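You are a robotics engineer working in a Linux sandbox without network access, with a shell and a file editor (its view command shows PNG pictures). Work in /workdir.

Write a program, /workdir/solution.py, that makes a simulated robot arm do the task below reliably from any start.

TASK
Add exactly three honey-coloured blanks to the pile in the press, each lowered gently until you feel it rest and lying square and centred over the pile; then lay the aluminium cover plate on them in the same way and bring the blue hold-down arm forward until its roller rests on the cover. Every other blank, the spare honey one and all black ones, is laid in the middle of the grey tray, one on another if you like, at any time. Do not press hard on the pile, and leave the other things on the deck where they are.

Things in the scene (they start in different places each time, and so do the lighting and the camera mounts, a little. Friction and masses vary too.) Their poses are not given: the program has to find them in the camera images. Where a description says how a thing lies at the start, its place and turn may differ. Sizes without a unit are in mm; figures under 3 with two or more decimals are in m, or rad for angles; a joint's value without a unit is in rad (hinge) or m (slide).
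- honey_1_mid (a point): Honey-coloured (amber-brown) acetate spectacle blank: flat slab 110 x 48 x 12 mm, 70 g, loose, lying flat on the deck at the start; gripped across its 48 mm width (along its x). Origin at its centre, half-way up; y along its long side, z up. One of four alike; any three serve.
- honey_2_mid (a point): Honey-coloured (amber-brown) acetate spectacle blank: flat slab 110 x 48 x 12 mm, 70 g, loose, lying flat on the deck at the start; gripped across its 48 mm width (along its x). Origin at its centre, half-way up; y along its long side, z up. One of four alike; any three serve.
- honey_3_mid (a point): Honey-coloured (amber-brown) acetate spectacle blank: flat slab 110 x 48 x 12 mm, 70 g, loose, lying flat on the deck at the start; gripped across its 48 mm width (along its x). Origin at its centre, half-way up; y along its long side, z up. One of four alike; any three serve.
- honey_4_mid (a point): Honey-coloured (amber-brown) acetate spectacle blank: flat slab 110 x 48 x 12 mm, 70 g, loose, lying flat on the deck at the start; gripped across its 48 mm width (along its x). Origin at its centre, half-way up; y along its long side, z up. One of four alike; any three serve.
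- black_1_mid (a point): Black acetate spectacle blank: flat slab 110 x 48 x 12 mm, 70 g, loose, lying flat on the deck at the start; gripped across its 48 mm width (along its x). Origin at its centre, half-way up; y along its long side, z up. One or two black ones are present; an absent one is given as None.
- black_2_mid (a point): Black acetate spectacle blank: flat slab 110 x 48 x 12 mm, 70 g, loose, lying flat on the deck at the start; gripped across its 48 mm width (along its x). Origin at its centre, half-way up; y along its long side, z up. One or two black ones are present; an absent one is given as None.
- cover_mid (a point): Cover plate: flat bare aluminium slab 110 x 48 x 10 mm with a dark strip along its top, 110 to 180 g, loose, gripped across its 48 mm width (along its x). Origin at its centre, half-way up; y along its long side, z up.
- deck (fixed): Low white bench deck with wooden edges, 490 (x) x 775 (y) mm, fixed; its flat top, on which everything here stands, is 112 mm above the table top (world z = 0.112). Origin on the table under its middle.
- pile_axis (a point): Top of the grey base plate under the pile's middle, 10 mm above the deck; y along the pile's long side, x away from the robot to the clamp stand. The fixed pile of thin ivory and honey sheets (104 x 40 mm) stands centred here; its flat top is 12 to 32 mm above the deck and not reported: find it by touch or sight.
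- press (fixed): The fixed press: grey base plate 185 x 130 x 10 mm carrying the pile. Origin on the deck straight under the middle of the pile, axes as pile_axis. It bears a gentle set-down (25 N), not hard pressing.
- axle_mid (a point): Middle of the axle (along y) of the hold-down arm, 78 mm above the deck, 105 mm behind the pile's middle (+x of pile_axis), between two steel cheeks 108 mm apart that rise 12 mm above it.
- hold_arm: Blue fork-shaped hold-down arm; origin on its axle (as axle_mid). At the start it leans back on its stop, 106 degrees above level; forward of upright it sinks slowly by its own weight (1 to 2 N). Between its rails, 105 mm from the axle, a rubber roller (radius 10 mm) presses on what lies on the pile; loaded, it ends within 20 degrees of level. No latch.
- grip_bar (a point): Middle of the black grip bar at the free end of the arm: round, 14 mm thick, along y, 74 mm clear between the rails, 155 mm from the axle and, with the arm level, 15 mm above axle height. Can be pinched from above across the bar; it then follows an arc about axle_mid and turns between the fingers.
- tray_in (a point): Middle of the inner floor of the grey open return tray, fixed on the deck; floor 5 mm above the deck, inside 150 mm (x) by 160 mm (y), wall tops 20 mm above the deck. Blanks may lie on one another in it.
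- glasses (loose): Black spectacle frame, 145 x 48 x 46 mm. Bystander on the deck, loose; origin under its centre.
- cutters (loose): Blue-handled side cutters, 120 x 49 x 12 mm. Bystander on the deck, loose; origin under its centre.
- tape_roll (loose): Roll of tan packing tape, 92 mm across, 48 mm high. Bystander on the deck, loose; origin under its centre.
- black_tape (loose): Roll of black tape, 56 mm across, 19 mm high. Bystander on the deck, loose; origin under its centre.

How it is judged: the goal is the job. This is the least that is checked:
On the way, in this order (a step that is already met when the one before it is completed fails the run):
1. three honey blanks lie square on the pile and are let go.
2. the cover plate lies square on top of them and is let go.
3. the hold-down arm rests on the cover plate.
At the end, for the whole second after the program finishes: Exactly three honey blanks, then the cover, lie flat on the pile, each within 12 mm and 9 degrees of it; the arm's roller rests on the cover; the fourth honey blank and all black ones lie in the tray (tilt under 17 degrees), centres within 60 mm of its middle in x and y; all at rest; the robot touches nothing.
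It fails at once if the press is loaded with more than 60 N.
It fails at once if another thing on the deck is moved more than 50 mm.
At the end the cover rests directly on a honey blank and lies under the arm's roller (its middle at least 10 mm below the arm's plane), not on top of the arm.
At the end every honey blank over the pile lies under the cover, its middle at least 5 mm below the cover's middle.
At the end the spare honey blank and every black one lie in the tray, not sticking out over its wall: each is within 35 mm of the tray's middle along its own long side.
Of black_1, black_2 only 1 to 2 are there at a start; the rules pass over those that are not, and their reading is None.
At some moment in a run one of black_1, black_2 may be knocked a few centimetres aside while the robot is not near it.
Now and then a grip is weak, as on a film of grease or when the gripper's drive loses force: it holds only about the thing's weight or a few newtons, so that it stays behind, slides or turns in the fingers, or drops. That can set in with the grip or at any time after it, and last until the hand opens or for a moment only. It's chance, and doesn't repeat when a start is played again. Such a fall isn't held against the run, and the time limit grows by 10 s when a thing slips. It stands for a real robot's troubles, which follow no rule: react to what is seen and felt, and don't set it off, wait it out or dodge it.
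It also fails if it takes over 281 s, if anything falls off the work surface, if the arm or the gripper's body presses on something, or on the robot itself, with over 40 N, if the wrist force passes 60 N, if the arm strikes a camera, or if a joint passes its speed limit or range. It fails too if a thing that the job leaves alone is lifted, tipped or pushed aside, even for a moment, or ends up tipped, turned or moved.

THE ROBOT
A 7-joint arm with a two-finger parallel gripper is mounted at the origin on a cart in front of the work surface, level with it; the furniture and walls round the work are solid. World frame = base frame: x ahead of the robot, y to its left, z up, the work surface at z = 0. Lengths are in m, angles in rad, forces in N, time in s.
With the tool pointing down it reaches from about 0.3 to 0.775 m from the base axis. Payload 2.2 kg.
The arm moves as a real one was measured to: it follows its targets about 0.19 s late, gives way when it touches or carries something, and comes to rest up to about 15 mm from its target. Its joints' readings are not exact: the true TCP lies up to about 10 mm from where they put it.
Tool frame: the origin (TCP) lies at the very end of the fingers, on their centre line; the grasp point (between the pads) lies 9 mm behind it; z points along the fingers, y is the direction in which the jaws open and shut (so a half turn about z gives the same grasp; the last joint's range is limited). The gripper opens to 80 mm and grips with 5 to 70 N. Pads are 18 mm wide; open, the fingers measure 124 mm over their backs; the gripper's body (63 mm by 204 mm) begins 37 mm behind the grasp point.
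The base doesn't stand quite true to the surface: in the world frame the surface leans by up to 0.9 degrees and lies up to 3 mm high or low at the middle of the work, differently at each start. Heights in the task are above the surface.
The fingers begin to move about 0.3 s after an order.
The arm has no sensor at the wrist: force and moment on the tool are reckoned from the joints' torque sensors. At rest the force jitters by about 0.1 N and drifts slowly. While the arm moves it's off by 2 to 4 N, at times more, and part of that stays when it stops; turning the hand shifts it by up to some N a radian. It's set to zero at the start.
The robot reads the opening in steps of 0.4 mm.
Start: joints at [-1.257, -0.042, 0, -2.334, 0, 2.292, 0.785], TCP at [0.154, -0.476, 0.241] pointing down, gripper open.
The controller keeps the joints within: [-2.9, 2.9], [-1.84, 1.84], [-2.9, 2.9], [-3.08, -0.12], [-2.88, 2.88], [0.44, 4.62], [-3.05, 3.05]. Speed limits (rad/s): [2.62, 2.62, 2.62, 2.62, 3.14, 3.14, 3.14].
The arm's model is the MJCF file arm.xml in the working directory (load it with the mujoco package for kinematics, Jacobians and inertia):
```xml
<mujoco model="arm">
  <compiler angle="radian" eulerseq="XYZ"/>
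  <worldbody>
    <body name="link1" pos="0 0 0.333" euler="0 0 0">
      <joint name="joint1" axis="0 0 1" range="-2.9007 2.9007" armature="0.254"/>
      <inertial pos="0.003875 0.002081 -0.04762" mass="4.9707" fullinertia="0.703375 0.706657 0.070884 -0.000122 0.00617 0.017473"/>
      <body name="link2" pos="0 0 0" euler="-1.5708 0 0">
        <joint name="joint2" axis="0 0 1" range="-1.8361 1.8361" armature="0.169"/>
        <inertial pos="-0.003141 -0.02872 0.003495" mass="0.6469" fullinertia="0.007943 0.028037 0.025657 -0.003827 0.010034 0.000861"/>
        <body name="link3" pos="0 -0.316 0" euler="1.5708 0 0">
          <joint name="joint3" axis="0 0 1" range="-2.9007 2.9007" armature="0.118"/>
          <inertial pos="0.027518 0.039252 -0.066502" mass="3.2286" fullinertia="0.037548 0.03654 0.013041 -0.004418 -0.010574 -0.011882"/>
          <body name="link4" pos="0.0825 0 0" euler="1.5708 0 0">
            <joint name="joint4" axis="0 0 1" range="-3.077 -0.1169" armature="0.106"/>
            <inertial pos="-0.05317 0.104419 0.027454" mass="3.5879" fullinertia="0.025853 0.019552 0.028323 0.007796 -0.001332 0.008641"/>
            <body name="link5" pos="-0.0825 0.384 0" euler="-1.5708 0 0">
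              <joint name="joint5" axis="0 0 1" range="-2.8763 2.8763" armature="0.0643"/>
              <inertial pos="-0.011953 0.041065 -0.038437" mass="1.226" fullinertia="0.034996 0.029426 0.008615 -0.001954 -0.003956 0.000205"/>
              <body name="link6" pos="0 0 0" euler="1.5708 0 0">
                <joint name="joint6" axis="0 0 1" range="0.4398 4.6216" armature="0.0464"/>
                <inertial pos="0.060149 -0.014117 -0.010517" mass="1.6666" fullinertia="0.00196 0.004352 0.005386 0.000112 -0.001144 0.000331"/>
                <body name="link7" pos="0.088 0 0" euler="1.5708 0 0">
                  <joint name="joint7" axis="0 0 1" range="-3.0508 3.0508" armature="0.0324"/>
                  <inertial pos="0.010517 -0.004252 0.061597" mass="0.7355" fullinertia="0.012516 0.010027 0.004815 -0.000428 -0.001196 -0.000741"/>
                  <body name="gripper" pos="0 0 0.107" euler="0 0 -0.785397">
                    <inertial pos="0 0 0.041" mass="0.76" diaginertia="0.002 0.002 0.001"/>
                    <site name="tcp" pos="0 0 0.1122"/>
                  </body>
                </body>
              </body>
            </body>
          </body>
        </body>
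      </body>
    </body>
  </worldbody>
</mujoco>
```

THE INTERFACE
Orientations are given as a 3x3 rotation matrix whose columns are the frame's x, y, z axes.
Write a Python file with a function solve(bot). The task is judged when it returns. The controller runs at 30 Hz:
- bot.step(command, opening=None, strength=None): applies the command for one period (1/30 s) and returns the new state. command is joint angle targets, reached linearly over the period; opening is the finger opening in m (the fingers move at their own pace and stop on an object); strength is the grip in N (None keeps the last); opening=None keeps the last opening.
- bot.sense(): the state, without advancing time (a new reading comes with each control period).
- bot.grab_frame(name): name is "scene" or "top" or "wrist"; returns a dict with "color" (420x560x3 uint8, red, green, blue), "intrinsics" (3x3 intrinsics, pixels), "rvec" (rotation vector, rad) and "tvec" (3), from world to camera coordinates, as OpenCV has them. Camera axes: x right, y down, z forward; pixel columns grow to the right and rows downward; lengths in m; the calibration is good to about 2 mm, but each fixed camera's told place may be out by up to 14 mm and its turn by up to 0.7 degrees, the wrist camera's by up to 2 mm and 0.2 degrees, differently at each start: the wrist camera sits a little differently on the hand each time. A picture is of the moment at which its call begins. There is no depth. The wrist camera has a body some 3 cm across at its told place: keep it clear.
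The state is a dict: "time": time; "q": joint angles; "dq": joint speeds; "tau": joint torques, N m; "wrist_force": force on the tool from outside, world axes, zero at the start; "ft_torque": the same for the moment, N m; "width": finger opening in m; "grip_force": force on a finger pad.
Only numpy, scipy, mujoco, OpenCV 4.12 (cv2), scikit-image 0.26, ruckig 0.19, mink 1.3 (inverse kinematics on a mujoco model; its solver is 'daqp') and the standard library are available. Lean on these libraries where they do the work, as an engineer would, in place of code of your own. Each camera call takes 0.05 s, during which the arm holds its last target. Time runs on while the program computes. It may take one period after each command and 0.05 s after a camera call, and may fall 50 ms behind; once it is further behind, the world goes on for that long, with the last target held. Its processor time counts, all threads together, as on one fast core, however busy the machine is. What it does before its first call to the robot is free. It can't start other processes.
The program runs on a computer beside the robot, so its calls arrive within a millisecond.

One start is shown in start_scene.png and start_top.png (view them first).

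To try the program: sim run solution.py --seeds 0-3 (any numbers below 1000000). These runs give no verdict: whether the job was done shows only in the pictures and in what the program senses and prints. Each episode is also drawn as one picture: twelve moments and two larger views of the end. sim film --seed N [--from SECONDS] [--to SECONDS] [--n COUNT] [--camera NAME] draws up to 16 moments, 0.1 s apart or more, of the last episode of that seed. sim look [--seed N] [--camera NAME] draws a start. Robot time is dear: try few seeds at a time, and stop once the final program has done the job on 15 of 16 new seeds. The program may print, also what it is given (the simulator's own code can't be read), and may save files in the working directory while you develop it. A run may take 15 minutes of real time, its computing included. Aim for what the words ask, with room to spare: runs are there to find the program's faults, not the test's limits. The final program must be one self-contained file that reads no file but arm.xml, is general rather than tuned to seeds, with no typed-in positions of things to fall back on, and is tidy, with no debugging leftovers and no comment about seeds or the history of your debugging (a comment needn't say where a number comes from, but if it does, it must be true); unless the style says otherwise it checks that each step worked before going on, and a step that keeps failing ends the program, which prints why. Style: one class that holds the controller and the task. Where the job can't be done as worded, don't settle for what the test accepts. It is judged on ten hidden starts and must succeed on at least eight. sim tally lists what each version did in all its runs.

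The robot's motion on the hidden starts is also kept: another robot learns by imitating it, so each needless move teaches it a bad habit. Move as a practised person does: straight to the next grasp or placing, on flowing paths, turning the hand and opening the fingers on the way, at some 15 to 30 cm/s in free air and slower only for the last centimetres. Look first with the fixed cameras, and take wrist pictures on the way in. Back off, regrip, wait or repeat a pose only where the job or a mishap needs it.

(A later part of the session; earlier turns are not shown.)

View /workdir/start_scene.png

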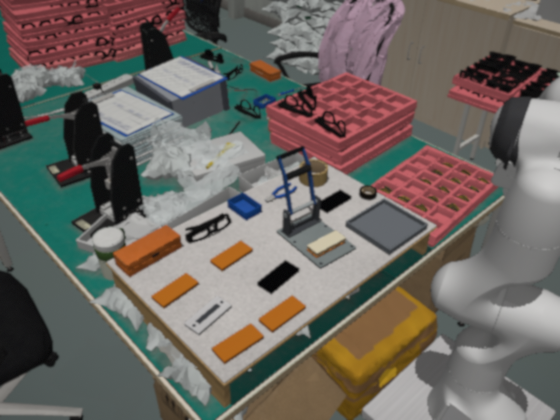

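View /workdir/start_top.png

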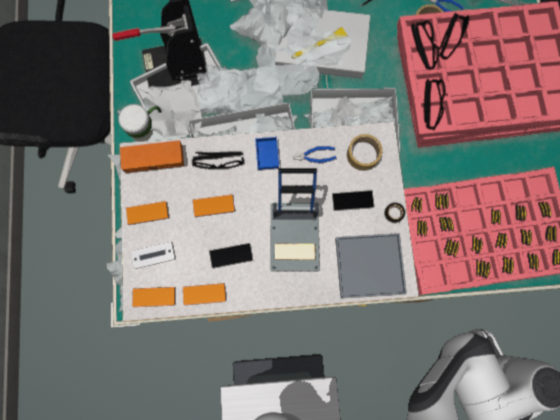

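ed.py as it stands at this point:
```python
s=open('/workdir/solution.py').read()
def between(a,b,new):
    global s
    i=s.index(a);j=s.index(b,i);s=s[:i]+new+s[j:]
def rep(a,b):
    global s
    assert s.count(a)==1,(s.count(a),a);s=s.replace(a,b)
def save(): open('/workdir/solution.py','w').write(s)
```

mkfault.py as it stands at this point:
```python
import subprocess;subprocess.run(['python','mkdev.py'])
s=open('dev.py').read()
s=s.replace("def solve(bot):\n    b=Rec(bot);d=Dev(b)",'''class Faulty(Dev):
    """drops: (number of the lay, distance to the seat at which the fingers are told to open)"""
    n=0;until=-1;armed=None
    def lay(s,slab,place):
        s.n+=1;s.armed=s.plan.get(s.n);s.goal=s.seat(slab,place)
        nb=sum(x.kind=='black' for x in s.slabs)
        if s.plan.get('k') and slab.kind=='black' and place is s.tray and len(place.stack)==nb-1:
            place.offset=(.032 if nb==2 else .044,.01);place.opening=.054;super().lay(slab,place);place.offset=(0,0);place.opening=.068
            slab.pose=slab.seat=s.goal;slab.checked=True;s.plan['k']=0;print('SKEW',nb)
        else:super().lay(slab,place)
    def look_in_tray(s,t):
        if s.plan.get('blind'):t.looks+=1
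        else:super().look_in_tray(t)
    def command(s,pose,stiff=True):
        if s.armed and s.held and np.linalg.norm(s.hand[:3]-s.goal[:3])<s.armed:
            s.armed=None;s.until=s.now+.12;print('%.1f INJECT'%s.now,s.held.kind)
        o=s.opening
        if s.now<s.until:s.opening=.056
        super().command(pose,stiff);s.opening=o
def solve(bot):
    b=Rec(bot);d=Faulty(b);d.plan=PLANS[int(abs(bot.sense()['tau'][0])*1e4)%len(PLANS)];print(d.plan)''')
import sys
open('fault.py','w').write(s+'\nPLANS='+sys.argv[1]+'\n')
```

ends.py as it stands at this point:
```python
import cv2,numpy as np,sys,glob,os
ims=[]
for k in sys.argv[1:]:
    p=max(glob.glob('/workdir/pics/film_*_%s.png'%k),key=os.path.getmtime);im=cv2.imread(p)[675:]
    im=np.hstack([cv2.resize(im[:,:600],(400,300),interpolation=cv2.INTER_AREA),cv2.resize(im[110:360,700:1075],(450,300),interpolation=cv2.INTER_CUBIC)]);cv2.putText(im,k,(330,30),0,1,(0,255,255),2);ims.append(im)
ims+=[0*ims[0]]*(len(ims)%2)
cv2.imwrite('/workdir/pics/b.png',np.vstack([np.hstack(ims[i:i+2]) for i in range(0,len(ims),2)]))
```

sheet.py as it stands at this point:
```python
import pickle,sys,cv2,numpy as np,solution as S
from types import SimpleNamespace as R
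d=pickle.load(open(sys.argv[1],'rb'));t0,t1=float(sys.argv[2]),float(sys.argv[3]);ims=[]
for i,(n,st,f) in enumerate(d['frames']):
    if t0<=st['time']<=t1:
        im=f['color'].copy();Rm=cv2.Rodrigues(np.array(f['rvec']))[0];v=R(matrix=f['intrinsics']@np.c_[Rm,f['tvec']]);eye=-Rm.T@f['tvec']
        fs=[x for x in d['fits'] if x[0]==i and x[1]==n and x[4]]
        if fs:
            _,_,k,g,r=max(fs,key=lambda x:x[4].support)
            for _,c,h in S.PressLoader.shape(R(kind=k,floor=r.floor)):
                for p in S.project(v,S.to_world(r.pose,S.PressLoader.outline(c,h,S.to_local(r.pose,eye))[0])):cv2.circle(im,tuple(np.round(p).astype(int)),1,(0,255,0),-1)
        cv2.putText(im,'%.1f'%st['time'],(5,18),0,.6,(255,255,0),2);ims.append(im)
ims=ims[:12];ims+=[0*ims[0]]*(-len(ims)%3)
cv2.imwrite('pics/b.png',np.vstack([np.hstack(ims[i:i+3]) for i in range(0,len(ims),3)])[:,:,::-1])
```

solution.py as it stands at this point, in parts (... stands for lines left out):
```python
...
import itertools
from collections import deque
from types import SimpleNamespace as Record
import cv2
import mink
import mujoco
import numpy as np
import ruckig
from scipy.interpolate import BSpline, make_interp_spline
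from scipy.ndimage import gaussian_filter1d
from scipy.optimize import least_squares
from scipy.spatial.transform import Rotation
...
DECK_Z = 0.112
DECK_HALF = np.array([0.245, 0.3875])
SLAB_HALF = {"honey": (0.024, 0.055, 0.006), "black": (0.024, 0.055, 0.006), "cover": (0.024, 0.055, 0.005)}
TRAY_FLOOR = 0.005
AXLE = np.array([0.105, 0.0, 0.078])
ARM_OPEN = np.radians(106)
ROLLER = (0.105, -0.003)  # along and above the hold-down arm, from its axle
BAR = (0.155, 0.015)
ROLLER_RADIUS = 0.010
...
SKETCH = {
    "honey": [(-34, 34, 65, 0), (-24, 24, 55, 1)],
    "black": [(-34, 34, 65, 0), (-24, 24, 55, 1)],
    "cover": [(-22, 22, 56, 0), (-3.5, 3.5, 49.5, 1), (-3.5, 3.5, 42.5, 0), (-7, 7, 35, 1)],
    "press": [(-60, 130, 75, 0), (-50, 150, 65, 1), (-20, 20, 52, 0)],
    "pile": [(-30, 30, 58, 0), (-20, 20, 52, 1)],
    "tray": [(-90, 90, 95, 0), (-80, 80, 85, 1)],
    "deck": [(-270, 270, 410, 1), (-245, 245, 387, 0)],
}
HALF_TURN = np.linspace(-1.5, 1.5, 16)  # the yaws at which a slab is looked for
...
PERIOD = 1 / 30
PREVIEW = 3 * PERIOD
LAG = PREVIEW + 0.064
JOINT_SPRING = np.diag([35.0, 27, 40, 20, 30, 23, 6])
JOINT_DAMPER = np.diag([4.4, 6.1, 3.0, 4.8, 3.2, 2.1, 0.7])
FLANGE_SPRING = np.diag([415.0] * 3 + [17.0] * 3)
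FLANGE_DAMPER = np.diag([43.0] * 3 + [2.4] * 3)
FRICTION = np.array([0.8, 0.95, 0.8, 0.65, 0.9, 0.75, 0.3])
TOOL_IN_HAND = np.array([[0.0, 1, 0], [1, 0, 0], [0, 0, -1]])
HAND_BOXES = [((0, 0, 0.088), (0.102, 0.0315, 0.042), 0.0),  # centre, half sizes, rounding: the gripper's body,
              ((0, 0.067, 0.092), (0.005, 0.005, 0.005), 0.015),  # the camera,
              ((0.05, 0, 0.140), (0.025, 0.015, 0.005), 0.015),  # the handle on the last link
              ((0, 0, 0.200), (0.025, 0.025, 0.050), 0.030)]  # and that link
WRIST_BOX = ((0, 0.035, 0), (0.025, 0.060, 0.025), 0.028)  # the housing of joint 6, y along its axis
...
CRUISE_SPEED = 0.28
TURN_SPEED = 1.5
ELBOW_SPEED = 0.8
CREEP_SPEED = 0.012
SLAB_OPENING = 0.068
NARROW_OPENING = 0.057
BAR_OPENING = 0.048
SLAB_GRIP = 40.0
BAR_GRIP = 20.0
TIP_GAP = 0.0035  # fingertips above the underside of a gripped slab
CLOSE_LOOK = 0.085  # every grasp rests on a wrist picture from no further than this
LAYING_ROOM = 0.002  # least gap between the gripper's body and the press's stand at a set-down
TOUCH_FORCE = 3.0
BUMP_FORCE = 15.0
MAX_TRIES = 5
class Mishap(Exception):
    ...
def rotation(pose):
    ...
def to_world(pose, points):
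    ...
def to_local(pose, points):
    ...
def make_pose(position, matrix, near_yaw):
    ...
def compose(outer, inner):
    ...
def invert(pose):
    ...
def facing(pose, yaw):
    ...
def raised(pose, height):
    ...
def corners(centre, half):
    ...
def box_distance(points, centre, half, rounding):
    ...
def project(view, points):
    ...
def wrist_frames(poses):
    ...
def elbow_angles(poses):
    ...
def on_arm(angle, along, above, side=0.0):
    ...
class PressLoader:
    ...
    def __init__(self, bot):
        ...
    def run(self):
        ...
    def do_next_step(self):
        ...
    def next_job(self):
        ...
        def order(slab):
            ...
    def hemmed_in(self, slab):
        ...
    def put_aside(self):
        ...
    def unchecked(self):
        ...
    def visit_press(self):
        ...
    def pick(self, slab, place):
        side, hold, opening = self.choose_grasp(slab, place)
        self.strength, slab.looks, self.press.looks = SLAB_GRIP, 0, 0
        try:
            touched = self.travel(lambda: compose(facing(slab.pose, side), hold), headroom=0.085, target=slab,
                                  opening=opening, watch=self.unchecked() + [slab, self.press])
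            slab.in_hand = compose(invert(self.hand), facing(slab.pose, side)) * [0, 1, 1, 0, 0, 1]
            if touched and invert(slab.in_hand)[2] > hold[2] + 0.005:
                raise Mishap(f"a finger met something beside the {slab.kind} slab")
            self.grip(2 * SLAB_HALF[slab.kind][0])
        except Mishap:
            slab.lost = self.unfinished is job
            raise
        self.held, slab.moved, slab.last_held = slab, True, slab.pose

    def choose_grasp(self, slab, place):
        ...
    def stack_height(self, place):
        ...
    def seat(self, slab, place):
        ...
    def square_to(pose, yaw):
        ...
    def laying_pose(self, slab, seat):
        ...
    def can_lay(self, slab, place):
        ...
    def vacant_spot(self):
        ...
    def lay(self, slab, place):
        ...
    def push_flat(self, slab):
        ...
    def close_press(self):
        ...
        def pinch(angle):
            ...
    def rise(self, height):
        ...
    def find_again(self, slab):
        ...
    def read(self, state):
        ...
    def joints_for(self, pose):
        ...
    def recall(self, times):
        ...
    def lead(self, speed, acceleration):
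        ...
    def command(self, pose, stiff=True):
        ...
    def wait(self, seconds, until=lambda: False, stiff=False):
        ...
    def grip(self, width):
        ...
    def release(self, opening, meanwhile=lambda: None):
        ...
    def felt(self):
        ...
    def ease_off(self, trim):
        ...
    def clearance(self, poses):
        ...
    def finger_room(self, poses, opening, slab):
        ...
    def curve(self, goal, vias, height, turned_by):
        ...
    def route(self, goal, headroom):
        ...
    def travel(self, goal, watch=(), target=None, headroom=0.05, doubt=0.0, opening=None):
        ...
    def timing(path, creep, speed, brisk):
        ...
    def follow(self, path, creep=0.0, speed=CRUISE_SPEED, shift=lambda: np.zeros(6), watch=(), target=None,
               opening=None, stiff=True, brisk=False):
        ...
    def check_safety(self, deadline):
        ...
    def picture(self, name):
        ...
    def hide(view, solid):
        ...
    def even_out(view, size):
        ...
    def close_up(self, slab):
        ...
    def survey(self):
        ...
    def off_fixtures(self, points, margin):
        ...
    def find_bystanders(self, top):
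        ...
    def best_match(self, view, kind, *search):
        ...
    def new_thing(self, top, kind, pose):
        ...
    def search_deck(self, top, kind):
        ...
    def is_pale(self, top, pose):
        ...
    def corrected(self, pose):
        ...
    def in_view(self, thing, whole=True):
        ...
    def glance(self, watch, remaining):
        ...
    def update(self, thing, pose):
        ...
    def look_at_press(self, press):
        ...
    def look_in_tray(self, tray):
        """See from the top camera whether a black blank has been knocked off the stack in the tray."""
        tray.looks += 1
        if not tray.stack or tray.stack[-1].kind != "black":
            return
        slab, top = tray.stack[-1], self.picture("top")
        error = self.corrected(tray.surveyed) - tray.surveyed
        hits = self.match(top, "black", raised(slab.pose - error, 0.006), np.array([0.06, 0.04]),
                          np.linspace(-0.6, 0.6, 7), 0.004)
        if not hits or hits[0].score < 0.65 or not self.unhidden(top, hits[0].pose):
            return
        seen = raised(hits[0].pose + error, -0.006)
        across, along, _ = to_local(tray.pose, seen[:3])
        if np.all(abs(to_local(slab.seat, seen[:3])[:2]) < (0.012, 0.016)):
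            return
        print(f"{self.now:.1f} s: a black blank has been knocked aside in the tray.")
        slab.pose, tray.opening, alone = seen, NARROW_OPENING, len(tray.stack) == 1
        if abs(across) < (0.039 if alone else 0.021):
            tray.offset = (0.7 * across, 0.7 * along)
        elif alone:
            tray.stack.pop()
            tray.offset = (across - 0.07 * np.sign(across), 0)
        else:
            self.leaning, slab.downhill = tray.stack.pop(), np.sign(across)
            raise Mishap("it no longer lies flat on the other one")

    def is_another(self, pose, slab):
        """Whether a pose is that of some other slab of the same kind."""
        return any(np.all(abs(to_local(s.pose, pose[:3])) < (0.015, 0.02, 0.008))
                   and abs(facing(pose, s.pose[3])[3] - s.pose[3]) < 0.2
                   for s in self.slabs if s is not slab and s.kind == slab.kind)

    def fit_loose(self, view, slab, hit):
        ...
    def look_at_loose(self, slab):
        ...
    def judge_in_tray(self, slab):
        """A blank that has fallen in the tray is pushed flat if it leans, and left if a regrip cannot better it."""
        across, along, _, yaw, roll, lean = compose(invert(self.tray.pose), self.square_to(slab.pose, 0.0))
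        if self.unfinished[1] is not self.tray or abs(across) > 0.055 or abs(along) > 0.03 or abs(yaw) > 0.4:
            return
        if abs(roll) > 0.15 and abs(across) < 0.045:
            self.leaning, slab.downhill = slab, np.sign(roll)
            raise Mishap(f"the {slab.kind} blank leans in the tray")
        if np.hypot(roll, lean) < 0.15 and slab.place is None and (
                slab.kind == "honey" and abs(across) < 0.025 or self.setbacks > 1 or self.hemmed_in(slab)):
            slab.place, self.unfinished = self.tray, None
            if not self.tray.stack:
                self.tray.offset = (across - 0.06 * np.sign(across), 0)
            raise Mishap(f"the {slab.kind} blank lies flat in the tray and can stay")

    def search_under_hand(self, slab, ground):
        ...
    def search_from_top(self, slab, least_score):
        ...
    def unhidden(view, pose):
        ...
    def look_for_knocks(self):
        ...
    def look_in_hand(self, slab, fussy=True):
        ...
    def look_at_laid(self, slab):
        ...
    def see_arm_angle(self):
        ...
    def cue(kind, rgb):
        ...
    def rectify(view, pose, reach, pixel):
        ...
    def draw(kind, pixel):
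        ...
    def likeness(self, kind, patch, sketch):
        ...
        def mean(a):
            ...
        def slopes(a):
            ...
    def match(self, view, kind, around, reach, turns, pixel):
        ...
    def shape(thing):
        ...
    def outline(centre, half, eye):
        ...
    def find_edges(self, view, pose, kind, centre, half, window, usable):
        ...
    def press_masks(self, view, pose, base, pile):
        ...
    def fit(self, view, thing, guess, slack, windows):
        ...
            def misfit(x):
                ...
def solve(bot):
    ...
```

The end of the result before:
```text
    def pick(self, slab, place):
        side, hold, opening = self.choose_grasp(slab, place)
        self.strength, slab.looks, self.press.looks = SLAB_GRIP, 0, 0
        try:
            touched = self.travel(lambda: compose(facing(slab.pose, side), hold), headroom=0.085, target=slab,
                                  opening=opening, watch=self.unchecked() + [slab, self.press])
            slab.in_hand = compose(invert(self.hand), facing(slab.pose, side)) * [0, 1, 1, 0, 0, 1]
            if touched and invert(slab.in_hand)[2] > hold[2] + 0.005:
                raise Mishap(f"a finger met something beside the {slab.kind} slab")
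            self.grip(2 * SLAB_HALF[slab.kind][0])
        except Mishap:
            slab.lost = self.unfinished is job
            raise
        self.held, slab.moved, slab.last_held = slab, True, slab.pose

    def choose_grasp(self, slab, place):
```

```bash
cd /workdir && cat > e.py <<'EOF'
from ed import *
rep("slab.lost = self.unfinished is job","slab.lost = self.unfinished is not None and self.unfinished[0] is slab")
between('''        seen = raised(hits[0].pose + error, -0.006)''','''    def is_another(''','''        seen = raised(hits[0].pose + error, -0.006)
        if np.all(abs(to_local(slab.seat, seen[:3])[:2]) < (0.008, 0.012)):
            return
        print(f"{self.now:.1f} s: a black blank has been knocked aside in the tray.")
        tray.stack.pop().pose = seen
        across = to_local(tray.pose, seen[:3])[0]
        if tray.stack and abs(across) > 0.021:
            self.leaning, slab.downhill = slab, np.sign(across)
            raise Mishap("it no longer lies flat on the other one")
        self.make_do_with(slab)

    def make_do_with(self, slab):
        """Have the next blank laid on one that lies off centre in the tray, or beside it if it is near the wall."""
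        across, along, _ = to_local(self.tray.pose, slab.pose[:3])
        self.tray.opening, slab.seat, slab.checked = NARROW_OPENING, slab.pose, True
        if abs(across) < 0.039:
            self.tray.stack.append(slab)
            self.tray.offset = (0.7 * across, 0.7 * along)
        else:
            self.tray.offset = (across - 0.07 * np.sign(across), 0)

''')
rep("""                self.tray.offset = (across - 0.06 * np.sign(across), 0)
""","""                self.make_do_with(slab)
""")
save()
EOF
python e.py; awk 'length>120{print FNR": "$0}' solution.py; python mkfault.py "[{'k':1}]"; sim run fault.py --seeds 14; python mkfault.py "[{1:.07,3:.075,6:.12}]"; sim run fault.py --seeds 36,37
```

```text
seed 14: ran (72.72 s, 0.72 s of it while the program computed)
  peaks (forces smoothed over 0.04 s; joint_speed as a share of its limit): {'wrist_N': 6.19, 'joint_speed': 0.32}
  printed:
    {'k': 1}
    SKEW 2
    26.8 s: the honey slab does not lie square in the tray.
    28.1 s: the honey blank leans in the tray.
    Done after 71 s.
    r28630988 t-2.5 t+2.0 t+1.9 p+2.2 p+0.3 p-0.0 p+0.7 touch 0.9/1.9 w13.3 arm -0.5 want 1.9 | err [5.4 4.  5.4]
    weak [(6.2, 14.3), (15.1, 9.8)]
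    laid: [ 1.5 -0.5  0.3] [ 1.6 -1.7  0.3] [ 1.2 -1.4  0.2] [ 1.1 -0.3  0.4] [ 1.7 -0.3 -0.1] [ 0.  0. -0.]
seed 14 drawn, picture: /workdir/pics/film_84_14.png
1 run
seed 36: ran (80.71 s, 0.57 s of it while the program computed)
  peaks (forces smoothed over 0.04 s; joint_speed as a share of its limit): {'wrist_N': 9.04, 'joint_speed': 0.34}
  printed:
    {1: 0.07, 3: 0.075, 6: 0.12}
    9.5 INJECT black
    12.2 s: the black slab does not lie square in the tray.
    25.0 INJECT black
    27.7 s: the black slab does not lie square in the tray.
    42.3 INJECT honey
    43.3 s: the honey slab slipped out of the fingers.
    Done after 79 s.
    r28793074 t+10.8 t-8.5 t+0.0 t+0.0 t-0.1 p-6.7 p+2.0 p+0.4 p-0.1 touch -0.3/-1.4 w13.3 arm -3.0 want -1.4 | err [ 8.6  7.8 11.2]
    weak []
    laid: [2.1 1.2 0. ] [ 1.8 -1.5  0.2] [ 2.1 -1.5  0.2] [1.9 1.6 0.2] [ 1.4 -0.1 -0. ] [ 4.3 -0.2  1.4] [ 1.5 -2.4  0.2]
seed 37: ran (59.46 s, 0.44 s of it while the program computed)
  peaks (forces smoothed over 0.04 s; joint_speed as a share of its limit): {'wrist_N': 5.59, 'joint_speed': 0.4}
  printed:
    {1: 0.07, 3: 0.075, 6: 0.12}
    5.9 INJECT black
    6.9 s: the black slab slipped out of the fingers just above its seat.
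    21.5 INJECT honey
    22.5 s: the honey slab slipped out of the fingers just above its seat.
    42.8 INJECT cover
    43.8 s: the cover slab slipped out of the fingers.
    Done after 58 s.
    r28744696 t+0.0? t+0.4 p+0.0? p-2.0 p+0.5 p+0.9 touch -1.6/-0.5 w13.3 arm -3.5 want -0.5 | err [5.1 3.9 5.9]
    weak []
    laid: [ 0.9 -1.   0.3] [ 1.  -0.9  0.5] [ 1.  -1.1  0.1] [0.8 0.5 0.4] [-1.8  0.8  0.1] [ 0.7 -4.3  0. ]
seed 36 drawn, picture: /workdir/pics/film_86_36.png
seed 37 drawn, picture: /workdir/pics/film_86_37.png
2 run
```

```bash
cd /workdir && cut -c1-170 data/r28793074.txt | sed -n 1,90p; python ends.py 14 35 36 37
```

View /workdir/pics/b.png

```text
0.1 PICK black [691.8 123.  118.    0.1   0.    0. ] side 0.00 [ 0.   0.  -1.6  0.   0.  -7.2] 0.057
3.0   see press (array([486.6,   2.1, 114.9,  -1.2,   0. ,   0. ]), array([10.7, -1.5,  2.9, -0.1]), '1.00 15.5')
3.2   see press (array([487.3,   0.7, 114.3,  -1.1,   0. ,   0. ]), array([ 0.7, -1.4, -0.6,  0.2]), '1.00 16.4')
4.1   see black (array([704. , 118.8, 122.4,  -0.1,   0. ,   0. ]), array([ 1.3, -2.1,  1.8, -0.2]), '0.79 22.0')
4.6   see black (array([704.3, 118.5, 121.9,  -0.2,   0. ,   0. ]), array([ 0.4, -0.4, -0.5, -0.1]), '1.00 22.0')
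5.5   err at grip [-0.2  1.3  1.1  0.1 -0.   0.1]
6.0   gripped 47.6 [-0.2  0.6  0.5  0.   0.   0.1]
9.3   inhand black (array([ 0.8,  0.1,  0.3,  0. , -0. ,  6.3]), '0.92') [ 0.  -1.4  0.4 -0.   0.   7.1]
10.4   touch [-0.7  1.2  5. ]
11.2 LAID black tray True early 10.8
11.2 PICK black [500.7 310.1 121.6  -4.7   0.    0. ] side -0.08 [ 0.   0.  -2.5  0.   0.   0. ] 0.068
11.8   laid black (array([ 0.7, -6.5,  1.1, -0.1,  0. ,  0. ]), '0.20')
11.8   laid black (array([-10.1,   3.8,   0.3,  -1.1,   0. ,   0. ]), '0.14')
11.8   laid black (array([ 9.1, -4.9,  2.2, -0.7,  0. ,  0. ]), '0.20')
11.8   laid black None
11.8   laid black (array([-1.3, 12.7,  0.8, -2. ,  0. ,  0. ]), '0.16')
11.8   laid black (array([-21.9,   1.8,  -8.1,   2.2,   0. ,   0. ]), '0.98')
12.2 PICK black [ 421.1 -258.8  128.4    7.3    0.     0. ] side 0.13 [ 0.   0.  -2.5  0.   0.   0. ] 0.068
12.7   see black (array([ 421.4, -260.1,  128.4,    7.3,    0. ,    0. ]), array([ 0.3, -1.3, -0.1, -0. ]), '0.98 22.0')
13.3   see black (array([ 420.1, -258.7,  129.1,    7.3,    0. ,    0. ]), array([-1.3,  1.4,  0.7,  0.1]), '0.98 22.0')
14.0   err at grip [ 0.1 -0.1  1.5  0.2 -0.1  0. ]
14.7   gripped 47.6 [ 0.  -0.1  0.6  0.  -0.1  0. ]
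15.3   inhand black (array([ 0.7,  0.3,  0.7,  0.1,  0. , -0.8]), '0.96') [-0.   0.2  1.  -0.   0.  -0. ]
17.7   touch [-2.7  1.1  5.2]
18.1 LAID black tray True early -8.5
18.1 PICK black [500.7 310.1 121.6  -4.7   0.    0. ] side -0.08 [ 0.   0.  -2.5  0.   0.   0. ] 0.068
18.7   laid black (array([ 1.4, -0.1,  0.3, -0. ,  0. ,  0. ]), '0.93')
19.8   see press (array([485.2,   2.1, 114.3,  -1.1,   0. ,   0. ]), array([-1.8,  0.7, -0.9,  0. ]), '0.98 16.5')
20.0   see press (array([486.,   1., 114.,  -1.,   0.,   0.]), array([-0.4, -0.7, -1.2,  0.1]), '1.00 17.2')
20.8   see black (array([503. , 312.5, 121.5,  -4.7,   0. ,   0. ]), array([ 2.5,  2.3, -0. ,  0.1]), '0.98 22.0')
21.7   err at grip [ 0.4 -0.2  2.1 -0.2 -0.1 -0. ]
22.3   gripped 47.6 [ 0.3 -0.2  1.4 -0.2 -0.1 -0. ]
24.9   inhand black (array([ 0.7,  0.8,  0.9, -0.1, -0. , -0.1]), '1.00') [-0.   0.1  0.4  0.   0.   0. ]
25.8   touch [-1.3 -0.3  3.4]
26.7 LAID black tray True early 0.0
26.7 PICK honey [ 579.8 -250.1  121.     7.3    0.     0. ] side 0.13 [ 0.   0.  -2.5  0.   0.   0. ] 0.068
27.3   laid black (array([-0.3, -1.1,  0.1, -0. ,  0. ,  0. ]), '0.46')
27.3   laid black (array([-7.1,  1.5,  2.7, -0.8,  0. ,  0. ]), '0.42')
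27.3   laid black None
27.3   laid black (array([ -0.5, -14.9,   1.3,  -0. ,   0. ,   0. ]), '0.52')
27.3   laid black (array([-0.2, 12. , -0.2, -0. ,  0. ,  0. ]), '0.41')
27.3   laid black (array([-18.1,   0.8,   1.8,  -1.4,   0. ,   0. ]), '0.92')
27.7 PICK black [ 425.  -259.5  141.9    3.7    0.     0. ] side 0.06 [ 0.   0.  -2.5  0.   0.   0. ] 0.068
28.3   see black (array([ 425.6, -262.3,  142.9,    3.6,    0. ,    0. ]), array([ 0.6, -2.8,  1.1, -0.1]), '0.95 22.0')
28.3   see black (array([ 423.4, -262.5,  139.4,    4.1,   -0.6,   -1. ]), array([-1.6, -3. , -2.4,  0.4]), '0.95 22.0')
28.8   see black (array([ 424.2, -260.4,  141.9,    4. ,    0. ,    0. ]), array([-1.3,  1.9, -1.1,  0.4]), '0.94 22.0')
28.8   see black (array([ 424.2, -260.2,  141.8,    4. ,    0.9,   -0.3]), array([-1.4,  2. , -1.1,  0.4]), '0.94 22.0')
29.6   err at grip [ 0.2 -0.6  0.8  0.1 -0.  -0.1]
30.3   gripped 47.6 [ 0.2 -0.6  0.6  0.1 -0.  -0.1]
30.8   inhand black (array([ 1. ,  0.7,  0.7,  0. ,  0. , -0.2]), '0.92') [-0.   0.6  1.7 -0.   0.   0.1]
31.3   touch [0.7 0.6 3.5]
31.7 LAID black tray True early 0.0
31.7 PICK honey [ 579.8 -250.1  121.     7.3    0.     0. ] side 0.13 [ 0.   0.  -2.5  0.   0.   0. ] 0.068
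32.3   laid black (array([4. , 1.4, 3.5, 1.3, 0. , 0. ]), '0.74')
32.3   laid black None
32.3   laid black (array([ 4.3, -0.2,  1.5,  1.4,  0. ,  0. ]), '0.90')
32.6   see honey (array([ 575. , -247.9,  120.9,    7.1,    0. ,    0. ]), array([-4.8,  2.2, -0.1, -0.1]), '0.94 22.0')
33.0   see honey (array([ 575.1, -249. ,  123.4,    6.7,    0. ,    0. ]), array([ 0.1, -1.1,  2.5, -0.4]), '0.93 22.0')
33.8   err at grip [ 0.3  0.3  1.3  0.   0.  -0.1]
34.4   gripped 47.6 [ 0.2  0.3  0.4  0.   0.  -0.1]
35.5   inhand honey (array([ 0.7,  0.4,  0.7,  0. , -0. , -1.1]), '0.96') [-0.  -0.2  1.2 -0.  -0.   0.1]
37.2   touch [-1.8  0.6  3.2]
37.6 LAID honey tray True early -0.1
37.6 PICK honey [400.7 163.5 121.8 -18.8   0.    0. ] side -0.33 [ 0.   0.  -2.5  0.   0.   0. ] 0.068
38.3   laid honey (array([ 1.5, -2.4, -1.6,  0.2,  0. ,  0. ]), '0.98')
39.2   see press (array([486.5,   3.3, 115.6,  -1.1,   0. ,   0. ]), array([ 0.3,  1.8, -0.7,  0. ]), '1.00 14.2')
39.5   see press (array([486.4,   4.5, 122.2,  -1.2,   0. ,   0. ]), array([ 0. ,  2.7,  5.8, -0.1]), '0.96 10.8')
39.7   see honey (array([401.1, 164.8, 122.1, -18.8,   0. ,   0. ]), array([ 0.4,  1.2,  0.1, -0.1]), '1.00 22.0')
40.6   err at grip [ 0.2  0.   1.3 -0.3 -0.1  0. ]
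41.2   gripped 47.6 [ 0.2  0.   0.8 -0.1 -0.1  0. ]
42.4   inhand honey (array([ 0.7,  0.3,  0.9, -0.1,  0. ,  0.2]), '0.96') [-0.  -0.1  1.2  0.   0.  -0. ]
44.6   see honey (array([483.9,   6.1, 137.1,  -0.8,   0. ,   0. ]), array([ -2.5,   5.6, -32.8,   0.1]), '0.98 22.0')
44.6 PICK honey [483.9   6.1 137.1  -0.8   0.    0. ] side -0.01 [ 0.   0.  -2.5  0.   0.   0. ] 0.068
44.8   see honey (array([483.9,   6.1, 137.1,  -0.8,   0. ,   0. ]), array([ 0. , -0.1, -0. ,  0. ]), '0.98 22.0')
45.0   see press (array([484.9,   1.3, 113.6,  -1.2,   0. ,   0. ]), array([-1.5, -1. , -2.9, -0.1]), '0.93 62.1')
45.3   see press (array([486.5,   1.5, 115. ,  -1.2,   0. ,   0. ]), array([ 0.4, -0.6, -1.5, -0.1]), '0.76 40.5')
45.5   see honey (array([483.8,   6.1, 137.5,  -0.7,   0. ,   0. ]), array([-0.1,  0.1,  0.4,  0.1]), '1.00 22.0')
46.1   err at grip [ 0.5  1.4  1.1 -0.2 -0.1  0. ]
46.8   gripped 47.6 [ 0.5  0.9  0.4 -0.3 -0.1  0. ]
47.3   inhand honey (array([ 0.7,  1.4,  3.4,  0. ,  0. , -1.2]), '0.83') [-0.  -1.4  1.4  0.   0.  -0. ]
49.7   touch [-2.  -0.6  3. ]
50.1 LAID honey press True early -6.7
50.1 PICK honey [401.5 305.  121.5  -9.7   0.    0. ] side -0.17 [ 0.   0.  -2.5  0.   0.   0. ] 0.068
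50.7   laid honey (array([2.1, 1.2, 1.9, 0. , 0. , 0. ]), '0.89')
51.8   see honey (array([401.6, 304.8, 122.1,  -9.6,   0. ,   0. ]), array([ 0.2, -0.1,  0.5,  0.1]), '0.95 22.0')
52.7   err at grip [-0.6  0.8  1.4 -0.1 -0.1  0.1]
53.4   gripped 47.6 [-0.4  0.5  1.1 -0.1 -0.1  0.1]
55.0   inhand honey (array([ 0.7, -0. ,  0.8, -0.1, -0. ,  0.2]), '0.92') [ 0.  -0.7  1.1  0.   0.  -0.1]
56.3   touch [-1.9 -1.2  4.1]
56.7 LAID honey press True early 2.0
```

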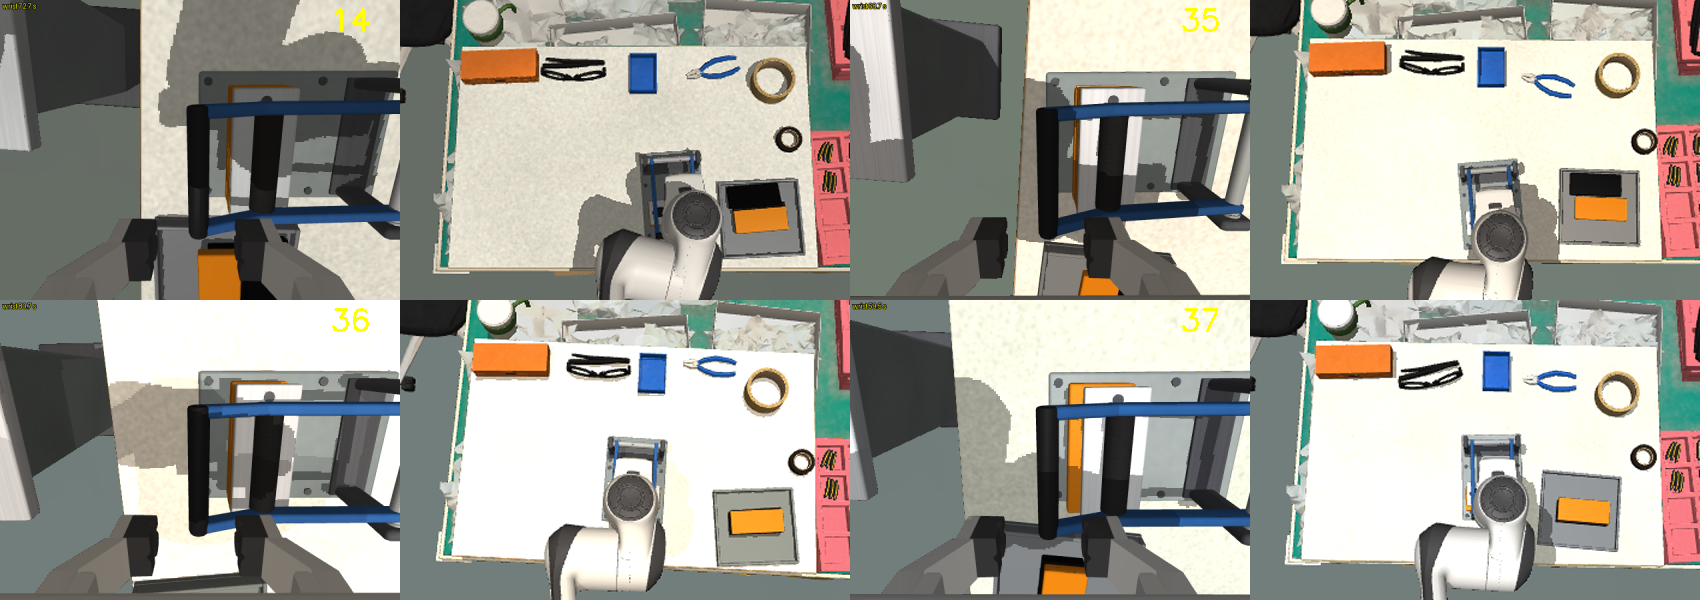

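```bash
cd /workdir && cut -c1-170 data/r28744696.txt | tail -32; python sheet.py data/r28744696.pkl 38 60
```

View /workdir/pics/b.png

```text
25.8   err at grip [-0.8  1.   1.5 -0.2 -0.   0.1]
26.5   gripped 47.6 [-0.6  0.7  1.  -0.2 -0.   0.1]
28.0   inhand honey (array([-0.6,  0.2,  0.6,  0.2,  0. , -1. ]), '0.87') [ 0.  -0.9  1.   0.   0.  -0.1]
29.9   touch [-0.7 -0.3  3.2]
30.3 LAID honey press True early -2.0
30.3 PICK honey [613.1 260.7 116.3 -21.4   0.    0. ] side -0.37 [ 0.   0.  -2.5  0.   0.   0. ] 0.068
31.0   laid honey (array([ 1. , -0.9,  0.1,  0.5,  0. ,  0. ]), '0.90')
32.2   see honey (array([613.7, 258.5, 115.7, -21.6,   0. ,   0. ]), array([ 0.6, -2.2, -0.7, -0.2]), '0.98 22.0')
33.1   err at grip [-0.1  1.4  2.1 -0.1  0.   0.1]
33.8   gripped 47.6 [ 0.1  0.7  1.6 -0.1 -0.   0. ]
35.7   inhand honey (array([-0.6, -0.1, -0.7, -0.1, -0. , -0.3]), '0.87') [ 0.  -1.2  0.4  0.  -0.  -0.1]
37.3   touch [-1.1 -0.5  3. ]
37.7 LAID honey press True early 0.5
37.7 PICK cover [514.2 310.2 115.8  -1.8   0.    0. ] side -0.03 [ 0.   0.  -1.5  0.   0.   0. ] 0.068
38.4   laid honey (array([ 1. , -1.1, -0.5,  0.1,  0. ,  0. ]), '0.90')
39.5   see cover (array([514.4, 309.5, 114.3,  -2.2,   0. ,   0. ]), array([ 0.3, -0.7, -1.5, -0.4]), '1.00 22.0')
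39.8   see cover (array([514.6, 310. , 115.1,  -2.2,   0. ,   0. ]), array([0.1, 0.5, 0.8, 0. ]), '1.00 22.0')
40.5   err at grip [-0.1  0.6  2.  -0.1 -0.1  0.1]
41.1   gripped 47.2 [-0.2  0.6  1.3 -0.1 -0.   0. ]
42.9   inhand cover (array([-0.7,  0.1, -0.7,  0.2,  0. , -1.2]), '1.00') [ 0.  -0.6 -0.5  0.   0.  -0.1]
44.9   see cover (array([462.6,  -5. , 170.7,   2.1,   0. ,   0. ]), array([-25.8,  16.4, -31.2,   0. ]), '1.00 22.0')
44.9 PICK cover [462.6  -5.  170.7   2.1   0.    0. ] side 0.04 [ 0.   0.  -1.5  0.   0.   0. ] 0.068
45.1   see cover (array([462.7,  -5. , 170.7,   2.1,   0. ,   0. ]), array([ 0. ,  0. ,  0.1, -0. ]), '1.00 22.0')
46.4   err at grip [ 0.6  0.5  1.3 -0.2 -0.1  0. ]
47.1   gripped 47.6 [ 0.7  0.5  0.7 -0.2 -0.1  0. ]
47.6   inhand cover (array([-0.6,  0.6,  0.1,  0.5,  0. , -2.2]), '1.00') [-0.  -0.4  0.2  0.   0.  -0. ]
49.4   touch [-0.5  0.4  3. ]
49.7 LAID cover press True early 0.9
50.3   laid cover (array([0.8, 0.5, 1.2, 0.4, 0. , 0. ]), '1.00')
52.3   err at grip [-0.2  0.6  0.6  0.  -0.   0. ]
53.1   gripped 13.3 [-0.1  0.6  0.8  0.  -0.1  0. ]
56.4   touch [-0.7 -0.5  3.3]
```

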